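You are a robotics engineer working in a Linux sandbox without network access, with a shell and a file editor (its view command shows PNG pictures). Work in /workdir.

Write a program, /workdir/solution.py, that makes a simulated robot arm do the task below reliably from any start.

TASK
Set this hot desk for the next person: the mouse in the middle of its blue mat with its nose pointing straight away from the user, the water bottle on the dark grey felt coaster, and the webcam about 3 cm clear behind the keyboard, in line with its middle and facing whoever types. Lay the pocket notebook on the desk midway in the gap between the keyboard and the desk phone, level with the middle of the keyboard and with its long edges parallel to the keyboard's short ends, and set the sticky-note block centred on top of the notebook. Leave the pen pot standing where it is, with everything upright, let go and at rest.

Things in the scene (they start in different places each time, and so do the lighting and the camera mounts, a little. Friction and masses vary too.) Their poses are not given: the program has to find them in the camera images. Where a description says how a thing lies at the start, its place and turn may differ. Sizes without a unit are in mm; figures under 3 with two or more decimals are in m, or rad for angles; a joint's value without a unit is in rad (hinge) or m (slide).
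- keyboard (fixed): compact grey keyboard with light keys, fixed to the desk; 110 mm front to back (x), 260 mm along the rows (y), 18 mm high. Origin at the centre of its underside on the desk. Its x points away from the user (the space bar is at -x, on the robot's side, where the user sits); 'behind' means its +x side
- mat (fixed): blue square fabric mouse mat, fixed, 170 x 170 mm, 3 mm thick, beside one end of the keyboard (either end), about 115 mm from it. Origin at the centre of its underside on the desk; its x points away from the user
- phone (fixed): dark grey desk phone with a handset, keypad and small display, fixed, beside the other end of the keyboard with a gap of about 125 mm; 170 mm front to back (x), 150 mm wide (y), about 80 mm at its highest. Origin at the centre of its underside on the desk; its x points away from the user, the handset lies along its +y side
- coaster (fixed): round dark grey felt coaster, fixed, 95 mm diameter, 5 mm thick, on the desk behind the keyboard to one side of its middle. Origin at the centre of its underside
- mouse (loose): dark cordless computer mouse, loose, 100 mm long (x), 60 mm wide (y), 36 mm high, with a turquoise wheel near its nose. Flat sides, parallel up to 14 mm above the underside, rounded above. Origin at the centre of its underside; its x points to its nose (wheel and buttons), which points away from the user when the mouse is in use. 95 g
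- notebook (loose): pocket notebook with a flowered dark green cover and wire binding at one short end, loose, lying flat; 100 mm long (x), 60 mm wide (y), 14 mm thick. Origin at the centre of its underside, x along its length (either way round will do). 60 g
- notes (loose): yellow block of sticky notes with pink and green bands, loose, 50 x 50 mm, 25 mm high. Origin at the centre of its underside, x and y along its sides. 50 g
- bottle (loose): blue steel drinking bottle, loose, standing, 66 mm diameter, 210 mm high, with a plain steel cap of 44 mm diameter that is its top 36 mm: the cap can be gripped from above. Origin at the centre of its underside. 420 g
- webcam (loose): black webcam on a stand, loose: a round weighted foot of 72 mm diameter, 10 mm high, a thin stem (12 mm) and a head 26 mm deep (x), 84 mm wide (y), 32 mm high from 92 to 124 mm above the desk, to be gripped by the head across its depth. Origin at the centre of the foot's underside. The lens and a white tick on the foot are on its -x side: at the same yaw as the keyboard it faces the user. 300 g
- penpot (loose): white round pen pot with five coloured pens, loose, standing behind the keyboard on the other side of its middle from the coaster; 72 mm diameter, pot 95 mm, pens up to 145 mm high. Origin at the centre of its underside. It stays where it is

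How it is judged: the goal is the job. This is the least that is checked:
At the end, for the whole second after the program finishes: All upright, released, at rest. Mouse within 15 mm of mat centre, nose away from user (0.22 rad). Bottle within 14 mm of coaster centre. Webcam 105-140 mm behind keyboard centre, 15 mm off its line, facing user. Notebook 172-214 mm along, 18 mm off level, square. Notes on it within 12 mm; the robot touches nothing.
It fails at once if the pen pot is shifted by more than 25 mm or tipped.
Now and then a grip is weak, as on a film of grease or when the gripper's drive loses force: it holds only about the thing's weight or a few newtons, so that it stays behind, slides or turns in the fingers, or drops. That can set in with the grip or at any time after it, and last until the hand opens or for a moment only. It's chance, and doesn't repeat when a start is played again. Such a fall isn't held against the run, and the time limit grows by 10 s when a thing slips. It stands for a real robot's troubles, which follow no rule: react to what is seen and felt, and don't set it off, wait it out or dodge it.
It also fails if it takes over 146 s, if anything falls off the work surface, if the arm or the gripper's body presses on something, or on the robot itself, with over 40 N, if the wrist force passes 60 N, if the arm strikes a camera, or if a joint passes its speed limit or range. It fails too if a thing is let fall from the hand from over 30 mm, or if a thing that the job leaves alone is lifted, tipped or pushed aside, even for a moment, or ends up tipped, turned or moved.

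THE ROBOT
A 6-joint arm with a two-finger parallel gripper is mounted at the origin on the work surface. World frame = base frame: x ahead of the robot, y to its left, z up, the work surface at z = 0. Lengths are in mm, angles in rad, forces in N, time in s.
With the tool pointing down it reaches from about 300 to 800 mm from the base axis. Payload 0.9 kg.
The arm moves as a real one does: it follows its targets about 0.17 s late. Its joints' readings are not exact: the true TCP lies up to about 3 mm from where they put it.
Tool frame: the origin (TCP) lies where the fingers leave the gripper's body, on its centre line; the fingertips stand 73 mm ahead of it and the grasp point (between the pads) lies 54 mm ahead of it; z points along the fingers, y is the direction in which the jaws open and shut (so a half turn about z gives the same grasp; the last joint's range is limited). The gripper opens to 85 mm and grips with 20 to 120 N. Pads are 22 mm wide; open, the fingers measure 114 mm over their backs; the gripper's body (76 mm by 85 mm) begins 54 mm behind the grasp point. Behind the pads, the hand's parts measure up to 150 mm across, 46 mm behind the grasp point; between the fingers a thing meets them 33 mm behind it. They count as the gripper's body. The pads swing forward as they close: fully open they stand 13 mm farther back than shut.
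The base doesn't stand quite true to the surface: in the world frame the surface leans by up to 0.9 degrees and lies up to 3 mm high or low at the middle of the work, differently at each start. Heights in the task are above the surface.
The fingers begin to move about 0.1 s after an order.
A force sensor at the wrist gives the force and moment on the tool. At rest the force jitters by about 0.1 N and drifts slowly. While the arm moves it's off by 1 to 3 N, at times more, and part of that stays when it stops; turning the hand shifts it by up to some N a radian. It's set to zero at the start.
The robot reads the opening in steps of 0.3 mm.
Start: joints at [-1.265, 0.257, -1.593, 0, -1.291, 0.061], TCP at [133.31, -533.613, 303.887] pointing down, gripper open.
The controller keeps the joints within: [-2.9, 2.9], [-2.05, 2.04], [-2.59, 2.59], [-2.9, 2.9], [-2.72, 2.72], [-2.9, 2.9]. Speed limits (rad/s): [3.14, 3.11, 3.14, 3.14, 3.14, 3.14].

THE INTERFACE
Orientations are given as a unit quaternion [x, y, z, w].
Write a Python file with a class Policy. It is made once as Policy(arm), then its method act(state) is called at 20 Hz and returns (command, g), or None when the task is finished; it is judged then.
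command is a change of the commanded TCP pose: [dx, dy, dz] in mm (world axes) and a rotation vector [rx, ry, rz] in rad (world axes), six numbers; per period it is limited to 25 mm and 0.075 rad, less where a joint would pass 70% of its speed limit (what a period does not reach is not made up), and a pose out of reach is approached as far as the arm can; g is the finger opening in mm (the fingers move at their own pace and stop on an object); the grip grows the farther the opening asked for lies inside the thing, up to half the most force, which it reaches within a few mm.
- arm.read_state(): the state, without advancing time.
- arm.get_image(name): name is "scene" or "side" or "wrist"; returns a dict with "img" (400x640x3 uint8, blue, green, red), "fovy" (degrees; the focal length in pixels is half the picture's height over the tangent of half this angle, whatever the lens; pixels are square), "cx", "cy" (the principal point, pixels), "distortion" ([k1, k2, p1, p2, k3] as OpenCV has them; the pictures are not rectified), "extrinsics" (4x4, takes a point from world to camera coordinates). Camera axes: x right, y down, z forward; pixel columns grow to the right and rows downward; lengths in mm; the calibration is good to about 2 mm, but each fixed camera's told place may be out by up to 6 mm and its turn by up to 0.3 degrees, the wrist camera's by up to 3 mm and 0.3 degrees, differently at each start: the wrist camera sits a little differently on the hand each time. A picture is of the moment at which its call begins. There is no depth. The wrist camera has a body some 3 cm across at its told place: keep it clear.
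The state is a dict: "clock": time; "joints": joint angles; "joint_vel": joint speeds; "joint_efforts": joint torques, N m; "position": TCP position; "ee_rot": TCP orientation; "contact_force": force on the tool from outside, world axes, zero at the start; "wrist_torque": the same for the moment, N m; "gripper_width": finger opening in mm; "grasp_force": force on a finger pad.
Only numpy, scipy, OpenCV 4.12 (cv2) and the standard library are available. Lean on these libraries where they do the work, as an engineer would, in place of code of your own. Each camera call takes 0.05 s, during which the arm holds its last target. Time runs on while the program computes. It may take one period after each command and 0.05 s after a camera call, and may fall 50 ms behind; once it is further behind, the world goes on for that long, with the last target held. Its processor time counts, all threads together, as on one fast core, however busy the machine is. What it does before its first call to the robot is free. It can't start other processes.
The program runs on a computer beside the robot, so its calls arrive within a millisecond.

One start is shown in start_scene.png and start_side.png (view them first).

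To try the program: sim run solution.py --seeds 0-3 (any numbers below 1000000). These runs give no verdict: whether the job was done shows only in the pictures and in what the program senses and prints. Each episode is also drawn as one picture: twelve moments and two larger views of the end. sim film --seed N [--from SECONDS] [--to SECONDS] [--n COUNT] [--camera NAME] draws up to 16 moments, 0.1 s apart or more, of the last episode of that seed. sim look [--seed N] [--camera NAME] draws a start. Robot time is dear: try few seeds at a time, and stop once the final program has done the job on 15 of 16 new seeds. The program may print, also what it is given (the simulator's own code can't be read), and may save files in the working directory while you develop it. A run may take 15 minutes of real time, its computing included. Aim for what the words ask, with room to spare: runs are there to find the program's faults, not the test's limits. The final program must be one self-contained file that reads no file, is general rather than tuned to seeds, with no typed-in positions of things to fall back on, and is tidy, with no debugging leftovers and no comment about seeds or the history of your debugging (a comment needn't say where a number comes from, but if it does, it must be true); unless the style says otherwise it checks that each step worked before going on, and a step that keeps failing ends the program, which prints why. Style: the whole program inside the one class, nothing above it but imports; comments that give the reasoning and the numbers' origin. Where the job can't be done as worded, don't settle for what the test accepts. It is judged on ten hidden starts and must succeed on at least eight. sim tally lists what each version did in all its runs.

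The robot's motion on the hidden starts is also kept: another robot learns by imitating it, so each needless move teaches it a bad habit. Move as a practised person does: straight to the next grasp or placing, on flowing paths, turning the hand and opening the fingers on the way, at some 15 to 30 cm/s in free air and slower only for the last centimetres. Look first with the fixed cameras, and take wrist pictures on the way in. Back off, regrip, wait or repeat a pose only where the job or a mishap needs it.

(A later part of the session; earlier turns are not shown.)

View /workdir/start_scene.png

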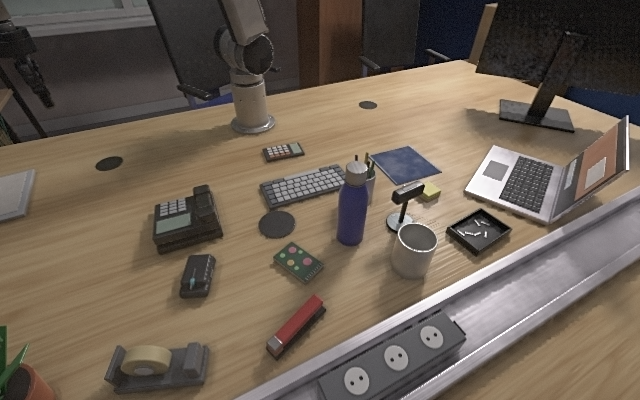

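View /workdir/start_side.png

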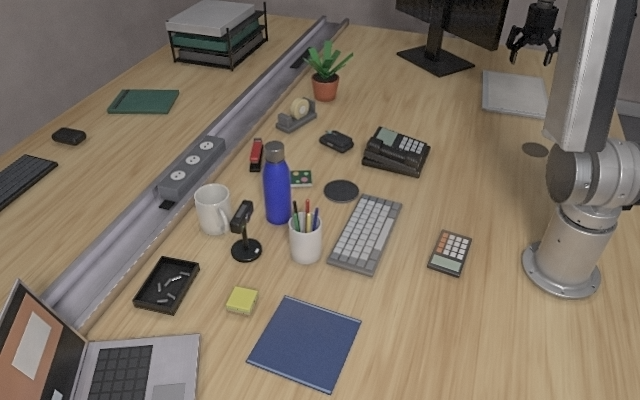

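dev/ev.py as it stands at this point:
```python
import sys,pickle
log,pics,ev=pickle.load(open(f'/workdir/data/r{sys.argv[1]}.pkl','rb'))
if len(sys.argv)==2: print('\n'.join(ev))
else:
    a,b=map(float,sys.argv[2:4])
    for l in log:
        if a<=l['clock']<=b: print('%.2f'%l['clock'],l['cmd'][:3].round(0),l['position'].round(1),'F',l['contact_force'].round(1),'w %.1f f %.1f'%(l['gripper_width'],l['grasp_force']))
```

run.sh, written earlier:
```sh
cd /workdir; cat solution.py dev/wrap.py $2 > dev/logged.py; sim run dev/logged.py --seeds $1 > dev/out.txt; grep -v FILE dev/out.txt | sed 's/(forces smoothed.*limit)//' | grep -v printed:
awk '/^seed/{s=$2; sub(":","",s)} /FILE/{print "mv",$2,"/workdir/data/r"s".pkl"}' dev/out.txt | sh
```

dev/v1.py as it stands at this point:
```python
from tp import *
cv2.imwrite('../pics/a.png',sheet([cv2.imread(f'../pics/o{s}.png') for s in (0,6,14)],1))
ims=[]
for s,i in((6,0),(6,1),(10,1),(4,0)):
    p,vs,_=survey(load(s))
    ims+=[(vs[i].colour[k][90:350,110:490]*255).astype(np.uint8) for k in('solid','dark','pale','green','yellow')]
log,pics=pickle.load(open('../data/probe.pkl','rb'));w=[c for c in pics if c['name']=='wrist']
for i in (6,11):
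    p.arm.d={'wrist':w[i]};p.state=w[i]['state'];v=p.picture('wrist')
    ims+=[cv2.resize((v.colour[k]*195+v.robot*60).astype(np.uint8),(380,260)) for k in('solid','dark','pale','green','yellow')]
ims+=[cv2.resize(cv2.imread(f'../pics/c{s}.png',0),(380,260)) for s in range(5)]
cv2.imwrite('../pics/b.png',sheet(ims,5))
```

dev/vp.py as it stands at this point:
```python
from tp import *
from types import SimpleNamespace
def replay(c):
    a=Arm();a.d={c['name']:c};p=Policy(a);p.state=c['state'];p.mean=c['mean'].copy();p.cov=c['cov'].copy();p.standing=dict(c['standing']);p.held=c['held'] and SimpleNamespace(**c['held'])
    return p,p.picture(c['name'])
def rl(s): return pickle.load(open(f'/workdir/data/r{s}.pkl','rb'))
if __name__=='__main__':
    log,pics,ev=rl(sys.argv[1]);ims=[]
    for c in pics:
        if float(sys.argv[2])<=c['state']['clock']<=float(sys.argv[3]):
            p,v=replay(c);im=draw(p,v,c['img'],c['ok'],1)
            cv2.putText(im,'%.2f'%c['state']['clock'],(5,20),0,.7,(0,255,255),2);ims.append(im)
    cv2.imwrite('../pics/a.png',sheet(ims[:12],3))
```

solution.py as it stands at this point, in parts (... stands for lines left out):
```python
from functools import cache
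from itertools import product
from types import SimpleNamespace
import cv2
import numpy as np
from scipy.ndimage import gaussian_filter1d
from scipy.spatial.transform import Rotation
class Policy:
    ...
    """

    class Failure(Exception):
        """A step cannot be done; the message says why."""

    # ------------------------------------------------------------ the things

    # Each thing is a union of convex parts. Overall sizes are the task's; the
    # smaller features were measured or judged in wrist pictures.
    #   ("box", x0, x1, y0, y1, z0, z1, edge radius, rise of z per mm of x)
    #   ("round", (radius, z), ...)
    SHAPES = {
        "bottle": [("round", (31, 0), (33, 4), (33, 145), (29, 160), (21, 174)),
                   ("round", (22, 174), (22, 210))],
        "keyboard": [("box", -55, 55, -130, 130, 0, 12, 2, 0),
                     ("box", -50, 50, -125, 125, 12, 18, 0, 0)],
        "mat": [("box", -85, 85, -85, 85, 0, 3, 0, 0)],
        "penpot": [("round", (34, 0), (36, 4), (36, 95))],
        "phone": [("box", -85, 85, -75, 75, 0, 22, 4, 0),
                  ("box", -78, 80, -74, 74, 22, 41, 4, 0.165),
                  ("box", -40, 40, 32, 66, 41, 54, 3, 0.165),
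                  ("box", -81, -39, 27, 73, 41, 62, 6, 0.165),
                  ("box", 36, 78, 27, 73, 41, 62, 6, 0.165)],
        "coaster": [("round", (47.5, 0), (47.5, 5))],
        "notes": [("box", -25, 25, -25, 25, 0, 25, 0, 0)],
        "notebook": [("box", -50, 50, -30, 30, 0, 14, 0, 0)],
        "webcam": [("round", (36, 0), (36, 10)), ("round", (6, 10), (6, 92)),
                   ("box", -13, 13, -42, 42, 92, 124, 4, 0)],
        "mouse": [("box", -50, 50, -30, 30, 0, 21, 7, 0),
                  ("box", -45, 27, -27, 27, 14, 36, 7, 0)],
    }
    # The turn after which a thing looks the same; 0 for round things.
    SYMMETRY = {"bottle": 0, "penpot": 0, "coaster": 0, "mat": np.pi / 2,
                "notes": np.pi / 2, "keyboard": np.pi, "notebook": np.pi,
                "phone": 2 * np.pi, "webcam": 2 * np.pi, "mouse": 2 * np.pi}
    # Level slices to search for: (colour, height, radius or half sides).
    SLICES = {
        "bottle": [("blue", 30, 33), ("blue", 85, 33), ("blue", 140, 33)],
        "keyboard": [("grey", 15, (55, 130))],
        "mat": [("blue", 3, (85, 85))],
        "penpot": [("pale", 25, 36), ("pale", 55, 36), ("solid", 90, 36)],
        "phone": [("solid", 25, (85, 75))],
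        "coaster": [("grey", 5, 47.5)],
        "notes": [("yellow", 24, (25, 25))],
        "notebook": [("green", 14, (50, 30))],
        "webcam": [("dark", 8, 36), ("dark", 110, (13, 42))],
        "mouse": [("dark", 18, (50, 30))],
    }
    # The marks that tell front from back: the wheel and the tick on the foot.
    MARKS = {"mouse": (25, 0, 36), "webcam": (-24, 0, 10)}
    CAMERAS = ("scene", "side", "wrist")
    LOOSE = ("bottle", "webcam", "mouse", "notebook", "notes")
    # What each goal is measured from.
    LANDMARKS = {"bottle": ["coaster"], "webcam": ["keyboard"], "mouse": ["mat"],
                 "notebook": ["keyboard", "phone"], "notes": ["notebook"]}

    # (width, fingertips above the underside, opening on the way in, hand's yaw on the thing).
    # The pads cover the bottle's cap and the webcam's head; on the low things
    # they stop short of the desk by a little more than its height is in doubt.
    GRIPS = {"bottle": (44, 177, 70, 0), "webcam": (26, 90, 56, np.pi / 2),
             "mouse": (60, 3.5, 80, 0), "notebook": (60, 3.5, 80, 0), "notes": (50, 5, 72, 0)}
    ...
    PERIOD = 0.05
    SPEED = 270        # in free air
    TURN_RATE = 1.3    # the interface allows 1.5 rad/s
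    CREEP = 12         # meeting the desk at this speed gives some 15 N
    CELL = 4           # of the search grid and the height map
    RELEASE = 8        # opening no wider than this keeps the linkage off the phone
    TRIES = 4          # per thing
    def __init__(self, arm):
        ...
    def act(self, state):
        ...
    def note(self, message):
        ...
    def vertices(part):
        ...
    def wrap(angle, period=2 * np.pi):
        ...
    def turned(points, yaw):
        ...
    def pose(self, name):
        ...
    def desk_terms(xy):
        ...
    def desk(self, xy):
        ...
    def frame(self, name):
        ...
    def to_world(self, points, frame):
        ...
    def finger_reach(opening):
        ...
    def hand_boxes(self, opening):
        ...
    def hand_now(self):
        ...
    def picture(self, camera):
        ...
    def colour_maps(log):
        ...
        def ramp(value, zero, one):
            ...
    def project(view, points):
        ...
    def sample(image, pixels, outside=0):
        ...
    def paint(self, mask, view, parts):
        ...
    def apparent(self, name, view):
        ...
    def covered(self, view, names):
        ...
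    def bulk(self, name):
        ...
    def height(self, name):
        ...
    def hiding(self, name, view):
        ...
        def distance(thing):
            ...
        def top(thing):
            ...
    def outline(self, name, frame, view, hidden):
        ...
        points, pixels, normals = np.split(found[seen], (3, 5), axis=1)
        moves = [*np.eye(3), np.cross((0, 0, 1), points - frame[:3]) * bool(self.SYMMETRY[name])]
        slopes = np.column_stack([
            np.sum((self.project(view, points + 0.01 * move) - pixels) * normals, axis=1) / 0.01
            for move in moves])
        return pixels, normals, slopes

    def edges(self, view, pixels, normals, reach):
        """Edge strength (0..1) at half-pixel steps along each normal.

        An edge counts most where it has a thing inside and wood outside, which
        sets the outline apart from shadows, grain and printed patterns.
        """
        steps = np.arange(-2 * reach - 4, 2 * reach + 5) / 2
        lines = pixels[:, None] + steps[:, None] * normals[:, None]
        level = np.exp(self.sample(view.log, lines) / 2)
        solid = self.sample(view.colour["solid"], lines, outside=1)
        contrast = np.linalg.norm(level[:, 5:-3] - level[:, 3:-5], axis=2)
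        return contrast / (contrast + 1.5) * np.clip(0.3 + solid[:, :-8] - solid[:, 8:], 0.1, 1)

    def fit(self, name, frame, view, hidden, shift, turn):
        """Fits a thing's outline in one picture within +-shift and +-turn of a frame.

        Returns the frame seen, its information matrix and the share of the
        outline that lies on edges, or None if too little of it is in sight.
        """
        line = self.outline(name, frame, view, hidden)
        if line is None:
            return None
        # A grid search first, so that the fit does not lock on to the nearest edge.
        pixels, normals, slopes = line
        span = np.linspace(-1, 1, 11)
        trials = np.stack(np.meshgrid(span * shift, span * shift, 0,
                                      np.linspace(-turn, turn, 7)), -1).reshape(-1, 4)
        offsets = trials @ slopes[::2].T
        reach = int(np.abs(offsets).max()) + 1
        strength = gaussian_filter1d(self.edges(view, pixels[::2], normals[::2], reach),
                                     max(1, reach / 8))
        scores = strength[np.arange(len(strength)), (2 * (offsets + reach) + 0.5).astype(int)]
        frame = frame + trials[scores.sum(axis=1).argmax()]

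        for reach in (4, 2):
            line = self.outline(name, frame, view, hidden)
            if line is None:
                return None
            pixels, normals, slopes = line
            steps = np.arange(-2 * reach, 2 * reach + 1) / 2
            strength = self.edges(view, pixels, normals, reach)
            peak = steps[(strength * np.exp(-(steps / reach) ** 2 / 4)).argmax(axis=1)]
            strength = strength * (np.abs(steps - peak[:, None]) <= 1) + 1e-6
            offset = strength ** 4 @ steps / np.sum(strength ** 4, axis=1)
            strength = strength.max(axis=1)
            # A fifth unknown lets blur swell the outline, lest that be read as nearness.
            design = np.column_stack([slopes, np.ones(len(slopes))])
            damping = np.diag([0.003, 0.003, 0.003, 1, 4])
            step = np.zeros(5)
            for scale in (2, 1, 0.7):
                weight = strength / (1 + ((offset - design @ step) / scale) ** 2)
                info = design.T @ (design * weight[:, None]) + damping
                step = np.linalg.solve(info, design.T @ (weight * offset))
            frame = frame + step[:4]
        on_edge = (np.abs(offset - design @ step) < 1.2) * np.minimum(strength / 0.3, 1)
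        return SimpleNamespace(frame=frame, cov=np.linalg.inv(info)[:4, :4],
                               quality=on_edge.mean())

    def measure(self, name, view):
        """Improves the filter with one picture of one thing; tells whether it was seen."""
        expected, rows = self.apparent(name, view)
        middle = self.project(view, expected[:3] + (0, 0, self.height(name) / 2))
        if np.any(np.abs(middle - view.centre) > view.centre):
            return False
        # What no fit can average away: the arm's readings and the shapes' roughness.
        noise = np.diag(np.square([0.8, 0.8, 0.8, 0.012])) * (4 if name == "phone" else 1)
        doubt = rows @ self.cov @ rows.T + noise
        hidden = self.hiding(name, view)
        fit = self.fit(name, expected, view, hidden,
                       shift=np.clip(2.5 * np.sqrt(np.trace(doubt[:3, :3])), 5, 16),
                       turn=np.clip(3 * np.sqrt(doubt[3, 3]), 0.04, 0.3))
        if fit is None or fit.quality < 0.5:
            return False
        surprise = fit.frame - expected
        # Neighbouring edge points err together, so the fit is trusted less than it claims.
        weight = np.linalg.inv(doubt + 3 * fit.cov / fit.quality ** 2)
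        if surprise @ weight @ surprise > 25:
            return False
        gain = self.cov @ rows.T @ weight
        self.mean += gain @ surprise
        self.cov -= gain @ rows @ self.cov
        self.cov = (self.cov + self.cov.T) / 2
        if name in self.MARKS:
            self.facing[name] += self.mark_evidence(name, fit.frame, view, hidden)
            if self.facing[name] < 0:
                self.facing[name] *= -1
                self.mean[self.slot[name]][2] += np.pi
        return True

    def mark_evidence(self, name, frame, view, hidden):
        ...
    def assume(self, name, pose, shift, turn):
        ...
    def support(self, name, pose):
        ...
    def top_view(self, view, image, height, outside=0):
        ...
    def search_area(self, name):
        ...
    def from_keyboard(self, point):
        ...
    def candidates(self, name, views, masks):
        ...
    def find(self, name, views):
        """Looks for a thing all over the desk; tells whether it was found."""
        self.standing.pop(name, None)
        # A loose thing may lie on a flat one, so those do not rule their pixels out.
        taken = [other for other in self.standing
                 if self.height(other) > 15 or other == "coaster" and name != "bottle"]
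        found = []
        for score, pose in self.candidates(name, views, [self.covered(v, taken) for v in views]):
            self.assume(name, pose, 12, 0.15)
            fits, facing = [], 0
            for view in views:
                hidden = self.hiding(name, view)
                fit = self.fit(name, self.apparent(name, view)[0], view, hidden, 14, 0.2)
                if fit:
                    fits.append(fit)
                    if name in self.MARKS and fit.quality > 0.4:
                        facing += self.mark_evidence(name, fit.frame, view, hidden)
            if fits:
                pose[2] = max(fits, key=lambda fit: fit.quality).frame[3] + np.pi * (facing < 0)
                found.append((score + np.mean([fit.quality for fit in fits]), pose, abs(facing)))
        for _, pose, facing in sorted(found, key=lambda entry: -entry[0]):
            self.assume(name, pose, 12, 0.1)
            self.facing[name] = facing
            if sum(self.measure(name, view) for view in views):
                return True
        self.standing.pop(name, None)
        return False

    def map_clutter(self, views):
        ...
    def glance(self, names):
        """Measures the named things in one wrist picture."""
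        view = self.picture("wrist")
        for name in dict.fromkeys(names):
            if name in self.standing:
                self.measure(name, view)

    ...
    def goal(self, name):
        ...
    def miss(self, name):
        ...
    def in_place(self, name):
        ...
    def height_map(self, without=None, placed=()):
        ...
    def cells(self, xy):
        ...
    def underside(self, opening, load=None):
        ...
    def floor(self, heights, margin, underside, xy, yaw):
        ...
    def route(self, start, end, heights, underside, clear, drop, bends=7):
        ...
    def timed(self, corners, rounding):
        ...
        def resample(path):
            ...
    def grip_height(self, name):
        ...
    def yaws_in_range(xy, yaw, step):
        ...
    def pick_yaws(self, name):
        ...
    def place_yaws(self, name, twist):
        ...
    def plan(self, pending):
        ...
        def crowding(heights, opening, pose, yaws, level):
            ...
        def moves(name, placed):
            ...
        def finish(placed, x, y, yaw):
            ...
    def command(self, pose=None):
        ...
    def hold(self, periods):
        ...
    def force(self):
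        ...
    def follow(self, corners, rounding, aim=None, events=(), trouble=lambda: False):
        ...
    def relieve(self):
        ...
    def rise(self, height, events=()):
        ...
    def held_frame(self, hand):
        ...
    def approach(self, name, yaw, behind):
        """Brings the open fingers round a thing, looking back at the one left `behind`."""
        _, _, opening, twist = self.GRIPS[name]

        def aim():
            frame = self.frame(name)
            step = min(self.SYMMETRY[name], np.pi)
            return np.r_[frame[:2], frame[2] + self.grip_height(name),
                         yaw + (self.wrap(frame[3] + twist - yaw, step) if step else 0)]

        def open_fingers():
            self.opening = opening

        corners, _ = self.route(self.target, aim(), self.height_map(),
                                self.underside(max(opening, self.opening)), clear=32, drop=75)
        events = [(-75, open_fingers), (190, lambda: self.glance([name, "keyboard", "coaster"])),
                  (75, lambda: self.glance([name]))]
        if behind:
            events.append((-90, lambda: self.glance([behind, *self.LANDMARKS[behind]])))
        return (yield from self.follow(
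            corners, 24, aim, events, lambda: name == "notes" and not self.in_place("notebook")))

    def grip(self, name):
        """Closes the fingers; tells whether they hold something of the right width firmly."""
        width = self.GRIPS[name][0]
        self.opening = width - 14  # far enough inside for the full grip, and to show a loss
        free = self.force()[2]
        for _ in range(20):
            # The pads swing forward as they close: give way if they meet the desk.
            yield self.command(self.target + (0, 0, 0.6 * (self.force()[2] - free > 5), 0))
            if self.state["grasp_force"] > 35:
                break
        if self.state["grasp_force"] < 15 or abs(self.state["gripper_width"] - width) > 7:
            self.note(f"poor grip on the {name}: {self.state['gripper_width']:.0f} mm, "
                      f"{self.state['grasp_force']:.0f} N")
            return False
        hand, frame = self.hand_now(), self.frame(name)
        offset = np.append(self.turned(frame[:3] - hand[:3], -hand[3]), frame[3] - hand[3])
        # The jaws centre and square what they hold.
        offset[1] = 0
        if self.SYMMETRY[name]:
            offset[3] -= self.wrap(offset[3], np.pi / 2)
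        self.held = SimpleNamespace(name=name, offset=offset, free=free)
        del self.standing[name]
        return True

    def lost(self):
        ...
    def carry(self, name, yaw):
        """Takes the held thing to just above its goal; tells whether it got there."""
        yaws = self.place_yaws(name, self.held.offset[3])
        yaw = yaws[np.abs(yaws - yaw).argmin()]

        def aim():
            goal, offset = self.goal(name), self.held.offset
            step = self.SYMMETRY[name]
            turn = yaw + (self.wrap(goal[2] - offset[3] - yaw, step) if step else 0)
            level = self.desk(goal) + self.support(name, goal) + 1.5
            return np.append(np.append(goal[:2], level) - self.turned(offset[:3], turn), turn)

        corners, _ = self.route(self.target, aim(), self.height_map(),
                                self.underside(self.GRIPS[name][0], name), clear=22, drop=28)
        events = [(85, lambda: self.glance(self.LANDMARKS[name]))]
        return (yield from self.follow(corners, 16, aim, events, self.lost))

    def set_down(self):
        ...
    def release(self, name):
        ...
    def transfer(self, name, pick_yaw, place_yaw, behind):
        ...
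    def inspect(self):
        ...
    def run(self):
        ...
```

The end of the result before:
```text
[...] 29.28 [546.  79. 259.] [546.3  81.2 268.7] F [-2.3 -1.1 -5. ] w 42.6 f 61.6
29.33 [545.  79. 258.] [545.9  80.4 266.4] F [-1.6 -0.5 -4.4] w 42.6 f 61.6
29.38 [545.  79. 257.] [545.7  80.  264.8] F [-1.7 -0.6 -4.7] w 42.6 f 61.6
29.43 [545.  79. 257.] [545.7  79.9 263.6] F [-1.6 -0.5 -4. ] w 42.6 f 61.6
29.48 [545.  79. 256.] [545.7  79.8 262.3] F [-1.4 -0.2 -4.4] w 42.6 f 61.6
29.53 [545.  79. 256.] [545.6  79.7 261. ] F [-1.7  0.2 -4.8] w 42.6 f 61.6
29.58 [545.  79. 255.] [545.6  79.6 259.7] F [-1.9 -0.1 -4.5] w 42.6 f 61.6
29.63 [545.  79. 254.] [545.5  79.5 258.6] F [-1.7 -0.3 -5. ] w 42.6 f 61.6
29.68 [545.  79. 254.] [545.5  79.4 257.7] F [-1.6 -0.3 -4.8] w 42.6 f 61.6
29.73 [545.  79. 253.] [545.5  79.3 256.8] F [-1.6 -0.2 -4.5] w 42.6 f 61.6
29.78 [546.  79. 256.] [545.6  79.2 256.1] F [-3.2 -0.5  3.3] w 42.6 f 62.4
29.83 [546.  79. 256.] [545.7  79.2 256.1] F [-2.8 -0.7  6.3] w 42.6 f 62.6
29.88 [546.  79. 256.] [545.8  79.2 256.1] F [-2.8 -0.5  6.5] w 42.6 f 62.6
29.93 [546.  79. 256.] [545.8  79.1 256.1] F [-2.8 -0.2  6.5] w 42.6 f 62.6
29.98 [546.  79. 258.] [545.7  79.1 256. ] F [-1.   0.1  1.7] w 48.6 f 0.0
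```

```bash
cd /workdir/dev; python3 ev.py 0 21.8 24.4 | awk 'NR%2'; cat > sh.py <<'E'
from vp import *
from scipy.optimize import least_squares
np.set_printoptions(precision=1,suppress=True,linewidth=200)
log,pics=pickle.load(open('../data/probe.pkl','rb'))
p,vs,_=survey(load(0));W=[]
for c in [c for c in pics if c['name']=='wrist'][:17]:
    p.arm.d={'wrist':c};p.state=c['state'];v=p.picture('wrist');v.ok=[n for n in p.standing if p.measure(n,v)];W.append(v)
p.mean[0]+=1
M={'mouse':(lambda a:[("box",-a[0],a[0],-a[1],a[1],0,a[2],a[3],0),("box",a[4],a[5],-a[6],a[6],14,a[7],a[8],0)],[50,30,21,7,-45,27,27,36,7]),
'notes':(lambda a:[("box",-a[0],a[0],-a[0],a[0],0,25,a[1],0)],[25,1]),
'webcam':(lambda a:[("round",(a[0],0),(a[0],10)),("round",(6,10),(6,92)),("box",-a[1],a[1],-a[2],a[2],92,124,a[3],0)],[36,13,42,4]),
'keyboard':(lambda a:[("box",-a[0],a[0],-a[1],a[1],0,a[2],a[3],0),("box",-50,50,-125,125,12,a[4],0,0)],[55,130,12,2,18]),
'phone':(lambda a:[("box",-a[0],a[0],-a[1],a[1],0,22,4,0),("box",a[2],a[3],-a[4],a[4],22,a[5],4,.165),("box",-40,40,32,66,41,54,3,.165),("box",a[6],-39,27,a[7],41,a[8],6,.165),("box",36,a[9],27,a[7],41,a[8],6,.165)],[85,75,-78,80,74,41,-81,73,62,78])}
for n,(f,a0) in M.items():
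    a0=np.array(a0,float);x=np.r_[0,0,0,a0]
    for it in range(3):
        p.parts[n]=[p.vertices(q) for q in f(x[3:])];E=[]
        for v in W:
            if n not in v.ok: continue
            fr=p.apparent(n,v)[0];l=p.outline(n,fr+[x[0],x[1],0,x[2]/50],v,p.hiding(n,v))
            if l is None: continue
            s=p.edges(v,l[0],l[1],3);o=s.argmax(1)/2-3;E.append((v,fr,(l[0]+o[:,None]*l[1])[s.max(1)>.3]))
        def r(x):
            P=[p.vertices(q) for q in f(x[3:])];out=[(x[3:]-a0)*.4]
            for v,fr,e in E:
                H=[cv2.convexHull(p.project(v,p.to_world(q,fr+[x[0],x[1],0,x[2]/50])).astype(np.float32)) for q in P]
                out.append([max(cv2.pointPolygonTest(h,tuple(k),True) for h in H) for k in e])
            return np.concatenate(out)
        J=lambda x:np.array([(r(x+d)-r(x-d))/.2 for d in np.eye(len(x))*.1]).T
        S=least_squares(r,x,J,loss='soft_l1',f_scale=.5,max_nfev=12);x=S.x
    print(n,x[:3],a0,'->',x[3:],np.median(abs(S.fun)))
E
OMP_NUM_THREADS=1 python3 sh.py
```

```text
21.83 [ 650. -142.   71.] [ 649.8 -142.6   72.4] F [-2.4  2.6  2.6] w 60.2 f 1.4
21.93 [ 649. -141.   76.] [ 650.2 -142.8   72.8] F [-2.  -0.8 20.1] w 58.8 f 67.8
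22.03 [ 649. -137.   88.] [ 650.2 -142.8   72.8] F [-0.7 -1.  14.2] w 58.8 f 67.2
22.13 [ 648. -121.   99.] [ 648.9 -142.5   74.5] F [-1.9 -1.5 -1.9] w 58.8 f 65.4
22.23 [646. -96. 103.] [ 647.7 -138.    83.8] F [-2.5 -2.6 -0.6] w 58.8 f 65.4
22.33 [643. -70. 104.] [ 647.9 -122.8   95.5] F [-1.  -1.3  0.1] w 58.8 f 65.4
22.43 [638. -43. 104.] [646.4 -99.3 101.9] F [-1.7 -0.7 -0.3] w 58.8 f 65.4
22.53 [633. -17. 104.] [642.4 -73.1 103.7] F [-2.  -0.8 -0.6] w 58.8 f 65.4
22.63 [627.   9. 105.] [638.2 -46.6 104.2] F [-2.7 -1.7 -0.5] w 58.8 f 65.4
22.73 [619.  35. 105.] [632.9 -20.3 104.6] F [-2.3 -1.   0.3] w 58.8 f 65.4
22.83 [611.  60. 105.] [626.6   5.8 104.9] F [-1.  -0.4 -1.4] w 58.8 f 65.4
22.93 [601.  85. 106.] [619.2  31.6 105.3] F [-2.5  0.5 -0.3] w 58.8 f 65.4
23.03 [590. 110. 106.] [610.8  57.  105.6] F [-2.4 -0.6 -0.6] w 58.8 f 65.4
23.13 [578. 134. 106.] [601.2  82.  106. ] F [-1.6 -0.5 -0.4] w 58.8 f 65.4
23.23 [565. 158. 107.] [590.6 106.7 106.3] F [-2.  -0.4 -0.7] w 58.8 f 65.3
23.33 [552. 181. 107.] [579.  130.8 106.6] F [-1.7 -0.5 -0.6] w 58.8 f 65.1
23.43 [537. 203. 107.] [566.3 154.4 107. ] F [-1.7 -0.6 -0.1] w 59.6 f 20.7
23.53 [521. 225. 108.] [552.6 177.5 107.3] F [-1.4  0.1 -1.7] w 59.6 f 15.2
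23.63 [505. 246. 108.] [538.  200.  107.6] F [-1.  -0.3 -1.2] w 59.6 f 15.1
23.78 [489. 265. 108.] [517.4 228.9 108.3] F [-0.8 -0.1 -0.1] w 59.6 f 15.1
23.88 [476. 280. 107.] [504.9 244.7 108.3] F [-1.3 -1.  -1. ] w 59.6 f 15.1
23.98 [467. 290. 100.] [490.7 261.7 108.4] F [-1.5 -0.9 -0.3] w 59.6 f 15.1
24.08 [464. 292.  91.] [477.9 276.8 106.9] F [-2.4  0.2 -0.6] w 59.6 f 15.1
24.18 [464. 293.  85.] [469.8 286.9 102.7] F [-2.3  0.  -0.2] w 59.6 f 15.1
24.28 [464. 293.  82.] [466.3 291.1  95.5] F [-1.5 -0.2 -0.5] w 59.6 f 15.1
24.38 [464. 293.  81.] [464.7 291.7  88.3] F [-2.2 -0.7 -1.3] w 59.6 f 15.1
mouse [ 0.2 -0.2  0.2] [ 50.  30.  21.   7. -45.  27.  27.  36.   7.] -> [ 49.2  29.2  23.1   9.9 -44.6  32.9  26.8  33.9   8.3] 0.47210954136737515
notes [-0.1 -0.1  0.1] [25.  1.] -> [24.5  1. ] 0.5635205631923886
webcam [-0.1 -0.3 -0.1] [36. 13. 42.  4.] -> [35.5 12.3 41.   5.4] 0.4940326612969364
keyboard [ 0.5 -1.6 -0.1] [ 55. 130.  12.   2.  18.] -> [ 55.4 131.9  17.4   8.7  18. ] 0.5071219110172506
phone [-0.1  0.3 -0.1] [ 85.  75. -78.  80.  74.  41. -81.  73.  62.  78.] -> [ 82.5  73.6 -78.   80.2  72.7  41.  -77.4  72.1  61.9  77.2] 0.37830921279096563
```

```bash
cd /workdir/dev; cat > ed.py <<'E'
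s=open('/workdir/solution.py').read()
def rep(a,b):
    global s
    assert s.count(a)==1,(s.count(a),a)
    s=s.replace(a,b)
def cut(a,b,t):
    global s
    i=s.index(a);j=s.index(b,i+1) if b else len(s)
    s=s[:i]+t+s[j:]
def save(): open('/workdir/solution.py','w').write(s)
E
python3 - <<'E'
from ed import *
rep('("box", -50, 50, -30, 30, 0, 21, 7, 0)','("box", -49.5, 49.5, -29.5, 29.5, 0, 23, 10, 0)')
rep('("box", -45, 27, -27, 27, 14, 36, 7, 0)','("box", -45, 29, -27, 27, 14, 35, 9, 0)')
rep('("box", -25, 25, -25, 25, 0, 25, 0, 0)','("box", -24.7, 24.7, -24.7, 24.7, 0, 25, 1, 0)')
rep('("box", -13, 13, -42, 42, 92, 124, 4, 0)','("box", -12.5, 12.5, -41.5, 41.5, 92, 124, 5.5, 0)')
rep('("box", -55, 55, -130, 130, 0, 12, 2, 0)','("box", -55, 55, -130, 130, 0, 14, 4, 0)')
rep('("box", -85, 85, -75, 75, 0, 22, 4, 0)','("box", -84, 84, -74.5, 74.5, 0, 22, 6, 0)')
rep('-78, 80, -74, 74','-78, 80, -73, 73');rep('-81, -39, 27, 73','-78, -39, 27, 72');rep('36, 78, 27, 73','36, 77, 27, 72')
rep('''Overall sizes are the task's; the
    # smaller features were measured or judged in wrist pictures.''','''Sizes start from the task's; the
    # rounding and the smaller features were fitted or judged in wrist pictures.''')
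rep('def edges(self, view,','def edges(self, name, view,')
rep('self.edges(view, pixels[::2]','self.edges(name, view, pixels[::2]');rep('self.edges(view, pixels, n','self.edges(name, view, pixels, n')
rep('''lines, outside=1)
''','''lines, outside=1)
        if name not in ("mat", "bottle"):  # for the rest, the blue mat is background too
            solid *= 1 - self.sample(view.colour["blue"], lines)
''')
rep('''        doubt = rows''','''        sight = np.append(expected[:3] - view.origin, 0)
        noise += 0.012 ** 2 * np.outer(sight, sight)  # size tells distance only roughly
        doubt = rows''')
rep('''            fits, facing = [], 0
''','''            # Until a mark is seen, the front is taken to be nearer right than wrong.
            fits, facing = [], 0.2
''')
rep('''self.underside(max(opening, self.opening)), clear=32, drop=75)''','''np.vstack([self.underside(opening), self.underside(0)]),
                                clear=34, drop=75)''')
rep('''        """Measures the named things in one wrist picture."""''','''        """Measures the named things, and the fixed ones, in one wrist picture."""''')
rep('dict.fromkeys(names)','(*names, "mat", "coaster", "keyboard", "phone")')
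rep('self.glance([name, "keyboard", "coaster"])','self.glance([name])')
rep('self.glance([behind, *self.LANDMARKS[behind]])','self.glance([behind])')
rep('self.glance(self.LANDMARKS[name])','self.glance(["notebook"])')
cut('    # What each goal is','\n    # (width','')
rep('name), clear=22, drop=28)','name), clear=30, drop=32)')
rep('''        free = self.force()[2]
        for _ in range(20):
            # The pads swing forward as they close: give way if they meet the desk.
            yield self.command(self.target + (0, 0, 0.6 * (self.force()[2] - free > 5), 0))
''','''        free = self.force()[2]
        for period in range(20):
            # The pads swing forward as they squeeze: ease up just before they
            # touch, and give way further if they meet the desk.
            ease = 1.5 * (period == 2) + 0.6 * (self.force()[2] - free > 5)
            yield self.command(self.target + (0, 0, ease, 0))
''')
save()
E
cat > sm.py <<'E'
import sys,pickle,numpy as np,itertools
for s in sys.argv[1:]:
    log,pics,ev=pickle.load(open(f'/workdir/data/r{s}.pkl','rb'));print('==',s)
    for e in ev:
        if 'plan' in e or 'NOTE' in e: print('  ',e)
    rel=[e for e in ev if 'release' in e]
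    for n,g in itertools.groupby(log,lambda l:l['held']):
        if n:
            g=list(g);f=np.array([l['grasp_force'] for l in g[:-3]] or [0]);w=np.array([l['gripper_width'] for l in g[:-3]] or [0])
            print('   %-8s %.1f-%.1f f %.0f..%.0f w %.1f..%.1f Fgrip %.0f %s'%(n,g[0]['clock'],g[-1]['clock'],f.min(),f.max(),w.min(),w.max(),max(l['contact_force'][2] for l in g[:5]),'WEAK@%.2f'%g[np.argmax(f<35)]['clock'] if f.min()<35 else ''),[e.split(n)[1] for e in rel if n+' ' in e and g[0]['clock']<float(e.split()[0])<g[-1]['clock']+.1])
E
sh run.sh 1-6; python3 sm.py 1 2 3 4 5 6
```

```text
seed 1: ran (46.89 s, 0.89 s of it while the program computed)
  peaks : {'wrist_N': 23.13, 'joint_speed': 0.44}
    45.4 s: the desk is set
    miss {'bottle': (3.98, 0.0), 'webcam': (1.21, 0.0), 'mouse': (1.01, 0.02), 'notebook': (2.87, 0.02), 'notes': (2.97, 0.02)}
seed 2: ran (40.26 s, 0.96 s of it while the program computed)
  peaks : {'wrist_N': 32.09, 'joint_speed': 0.32}
    23.1 s: the webcam slipped out of the fingers
    38.8 s: the desk is set
    miss {'bottle': (6.46, 0.0), 'webcam': (0.67, 0.0), 'mouse': (1.96, 0.02), 'notebook': (1.75, 0.01), 'notes': (0.16, 0.03)}
seed 3: ran (39.05 s, 1.0 s of it while the program computed)
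  peaks : {'wrist_N': 23.19, 'joint_speed': 0.41}
    20.7 s: the webcam slipped out of the fingers
    37.6 s: the desk is set
    miss {'bottle': (0.33, 0.0), 'webcam': (0.42, 0.0), 'mouse': (2.9, 0.05), 'notebook': (3.83, 0.02), 'notes': (2.39, 0.02)}
seed 4: ran (30.87 s, 0.78 s of it while the program computed)
  peaks : {'wrist_N': 25.52, 'joint_speed': 0.38}
    29.4 s: the desk is set
    miss {'bottle': (3.28, 0.0), 'webcam': (0.81, 0.01), 'mouse': (2.0, 0.01), 'notebook': (2.34, 0.01), 'notes': (0.52, 0.02)}
seed 5: ran (41.73 s, 0.82 s of it while the program computed)
  peaks : {'wrist_N': 22.61, 'joint_speed': 0.48}
    40.3 s: the desk is set
    miss {'bottle': (1.62, 0.0), 'webcam': (1.31, 0.02), 'mouse': (3.67, 0.03), 'notebook': (1.03, 0.0), 'notes': (1.22, 0.03)}
seed 6: ran (29.16 s, 0.86 s of it while the program computed)
  peaks : {'wrist_N': 29.98, 'joint_speed': 0.38}
    27.7 s: the desk is set
    miss {'bottle': (2.06, 0.0), 'webcam': (0.43, 0.0), 'mouse': (0.94, 0.0), 'notebook': (0.41, 0.0), 'notes': (1.9, 0.01)}
seed 1 drawn, picture: /workdir/pics/film_32_1.png
seed 2 drawn, picture: /workdir/pics/film_32_2.png
seed 3 drawn, picture: /workdir/pics/film_32_3.png
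seed 4 drawn, picture: /workdir/pics/film_32_4.png
seed 5 drawn, picture: /workdir/pics/film_32_5.png
seed 6 drawn, picture: /workdir/pics/film_32_6.png
6 run
== 1
   0.00 plan [('webcam', -1.32, -1.51), ('notebook', -0.28, 0.06), ('notes', 0.2, 0.06), ('bottle', 0.32, 0.38), ('mouse', 0.55, 0.07)]
   21.52 plan [('notes', 1.65, 1.64), ('mouse', 0.55, 0.06)]
   32.27 plan [('bottle', -0.15, -0.16)]
   37.77 plan [('bottle', -0.16, -0.16)]
   41.58 plan [('bottle', -0.16, -0.16)]
   45.38 NOTE the desk is set
   webcam   4.8-6.8 f 59..61 w 25.3..25.3 Fgrip 4  [' dz 1.0 F [-1.3 -1.3 10.5]']
   notebook 9.3-11.7 f 62..66 w 57.9..57.9 Fgrip 21  [' dz 2.9 F [-2.9  3.1 23.1]']
   notes    14.1-16.3 f 64..67 w 48.8..48.8 Fgrip 16  [' dz 1.2 F [-3.2  3.8 22.1]']
   bottle   19.3-21.5 f 61..63 w 42.6..42.6 Fgrip 12  [' dz 0.8 F [-1.3  3.7  6.6]']
   notes    24.1-25.4 f 62..64 w 48.8..48.8 Fgrip 23  [' dz -0.2 F [-3.5  2.7 15.3]']
   mouse    29.1-31.3 f 68..70 w 58.8..58.8 Fgrip 17  [' dz 1.3 F [-1.1 -1.1 16.7]']
   bottle   35.5-36.8 f 61..62 w 42.6..42.6 Fgrip 14  [' dz 0.0 F [-0.7  0.5  6.7]']
   bottle   39.3-40.6 f 61..63 w 42.6..42.6 Fgrip 11  [' dz 0.0 F [-0.4  1.6  6.1]']
   bottle   43.1-44.4 f 61..62 w 42.6..42.9 Fgrip 6  [' dz 0.0 F [0.  2.  3.7]']
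== 2
   0.00 plan [('mouse', -0.22, -0.1), ('notebook', -0.34, -0.06), ('bottle', -0.2, -0.26), ('webcam', -0.87, -1.63), ('notes', -1.31, -1.63)]
   23.09 NOTE the webcam slipped out of the fingers
   24.29 plan [('webcam', -1.08, -1.63), ('bottle', -1.31, -1.32), ('notes', -1.31, -1.63)]
   38.81 NOTE the desk is set
   mouse    4.7-8.2 f 67..69 w 58.8..58.8 Fgrip 18  [' dz 1.8 F [-1.7 -3.1 15.3]']
   notebook 11.1-14.2 f 62..67 w 57.9..57.9 Fgrip 20  [' dz 2.4 F [-3.6  3.4 29.3]']
   bottle   17.1-20.1 f 35..67 w 42.6..43.2 Fgrip 10  [' dz 3.7 F [-0.2 -2.1  7.7]']
   webcam   22.4-23.3 f 0..61 w 11.9..25.8 Fgrip 8 WEAK@22.64 [' dz 29.7 F [-0.1  0.2 -0.7]']
   webcam   26.5-28.9 f 60..62 w 25.3..25.3 Fgrip 8  [' dz 0.7 F [-2.3 -0.9 11.4]']
   bottle   31.1-32.4 f 61..62 w 42.6..42.6 Fgrip 10  [' dz 0.1 F [-2.4 -0.7  7.1]']
   notes    35.1-37.8 f 65..69 w 48.6..48.8 Fgrip 17  [' dz 2.7 F [-4.7 -1.7 32.2]']
== 3
   0.00 plan [('bottle', -1.25, -1.23), ('notebook', -0.36, 0.01), ('notes', 0.3, 1.59), ('webcam', 2.17, 1.59), ('mouse', 0.48, -0.02)]
   20.72 NOTE the webcam slipped out of the fingers
   21.92 plan [('webcam', 2.0, 1.59), ('mouse', 0.48, -0.02)]
   32.15 plan [('bottle', -0.19, -0.2)]
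   37.60 NOTE the desk is set
   bottle   4.8-6.6 f 61..62 w 42.6..42.6 Fgrip 15  [' dz 0.1 F [-2.4 -0.4  4.8]']
   notebook 9.1-11.8 f 62..66 w 57.9..57.9 Fgrip 22  [' dz 0.6 F [-4.7  1.1 22.9]']
   notes    14.3-16.7 f 64..65 w 48.6..48.6 Fgrip 2  [' dz 1.4 F [-3.8  2.1 18.2]']
   webcam   20.2-20.9 f 0..62 w 11.9..25.8 Fgrip 9 WEAK@20.42 [' dz 40.6 F [-1.6 -0.7 -0.3]']
   webcam   24.0-26.3 f 61..62 w 25.3..25.3 Fgrip 9  [' dz 0.6 F [-3.8 -1.3 11.9]']
   mouse    28.8-31.1 f 9..72 w 58.5..59.9 Fgrip 16 WEAK@29.90 [' dz 4.7 F [ 1.2 -3.6 16.8]']
   bottle   35.4-36.6 f 61..63 w 42.6..42.6 Fgrip 13  [' dz 0.1 F [-1.5 -0.9  5.5]']
== 4
   0.00 plan [('mouse', 0.0, -0.09), ('notebook', -0.11, -0.07), ('notes', -0.96, -1.64), ('bottle', -1.25, -1.32), ('webcam', -1.25, -1.64)]
   29.43 NOTE the desk is set
   mouse    5.2-7.8 f 67..69 w 58.8..58.8 Fgrip 18  [' dz 0.7 F [-0.6 -2.9 15.2]']
   notebook 10.7-13.7 f 64..67 w 58.2..58.2 Fgrip 0  [' dz 2.1 F [-1.4  3.8 24.1]']
   notes    16.2-18.4 f 63..66 w 48.8..48.8 Fgrip 14  [' dz 1.3 F [-4.4  2.  25.3]']
   bottle   21.1-23.5 f 61..63 w 42.6..42.9 Fgrip 13  [' dz 0.3 F [-1.  -1.3  4.4]']
   webcam   25.8-28.4 f 61..62 w 25.3..25.3 Fgrip 8  [' dz 0.9 F [-1.3  2.6  9.9]']
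== 5
   0.00 plan [('webcam', -1.64, -1.6), ('notebook', 0.29, -0.03), ('mouse', 0.22, -0.07), ('bottle', -0.2, -0.23), ('notes', -0.03, -0.03)]
   29.98 plan [('bottle', -0.24, -0.24)]
   35.02 plan [('notes', -1.59, -1.59)]
   40.27 NOTE the desk is set
   webcam   5.2-7.0 f 61..62 w 25.3..25.3 Fgrip 7  [' dz 0.9 F [-2.1 -0.2  8.7]']
   notebook 10.1-12.5 f 63..66 w 58.2..58.2 Fgrip 21  [' dz 0.2 F [-4.5 -1.8 21.4]']
   mouse    15.2-18.6 f 67..69 w 58.8..58.8 Fgrip 18  [' dz 2.0 F [-1.7  2.4 19.4]']
   bottle   21.3-23.4 f 61..62 w 42.6..42.6 Fgrip 15  [' dz -0.2 F [-1.5 -1.8  5.4]']
   notes    25.8-29.0 f 63..66 w 48.8..48.8 Fgrip 17  [' dz -0.0 F [-1.8 -2.  13.9]']
   bottle   32.8-34.0 f 61..62 w 42.6..42.6 Fgrip 13  [' dz 0.1 F [-1.5 -2.   6.4]']
   notes    38.0-39.3 f 62..65 w 48.8..48.8 Fgrip 23  [' dz -0.3 F [-3.1 -1.2 20.6]']
== 6
   0.00 plan [('webcam', -1.91, -1.59), ('notebook', -0.29, -0.02), ('notes', -0.2, -1.59), ('bottle', -2.3, -2.32), ('mouse', -2.84, -3.17)]
   27.71 NOTE the desk is set
   webcam   4.3-6.9 f 62..64 w 25.3..25.3 Fgrip 8  [' dz 0.6 F [-1.4 -2.3 10.3]']
   notebook 9.6-12.6 f 62..67 w 57.9..57.9 Fgrip 21  [' dz 1.7 F [-4.8 -1.9 23.7]']
   notes    14.9-17.1 f 3..69 w 48.3..50.0 Fgrip 17 WEAK@15.76 [' dz 4.8 F [-3.6 -0.2 30.8]']
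   bottle   19.7-21.4 f 61..63 w 42.6..42.6 Fgrip 12  [' dz 0.5 F [ 0.1 -0.4  6.5]']
   mouse    24.1-26.7 f 67..69 w 58.8..58.8 Fgrip 17  [' dz 1.5 F [-0.3  1.7 14.1]']
```

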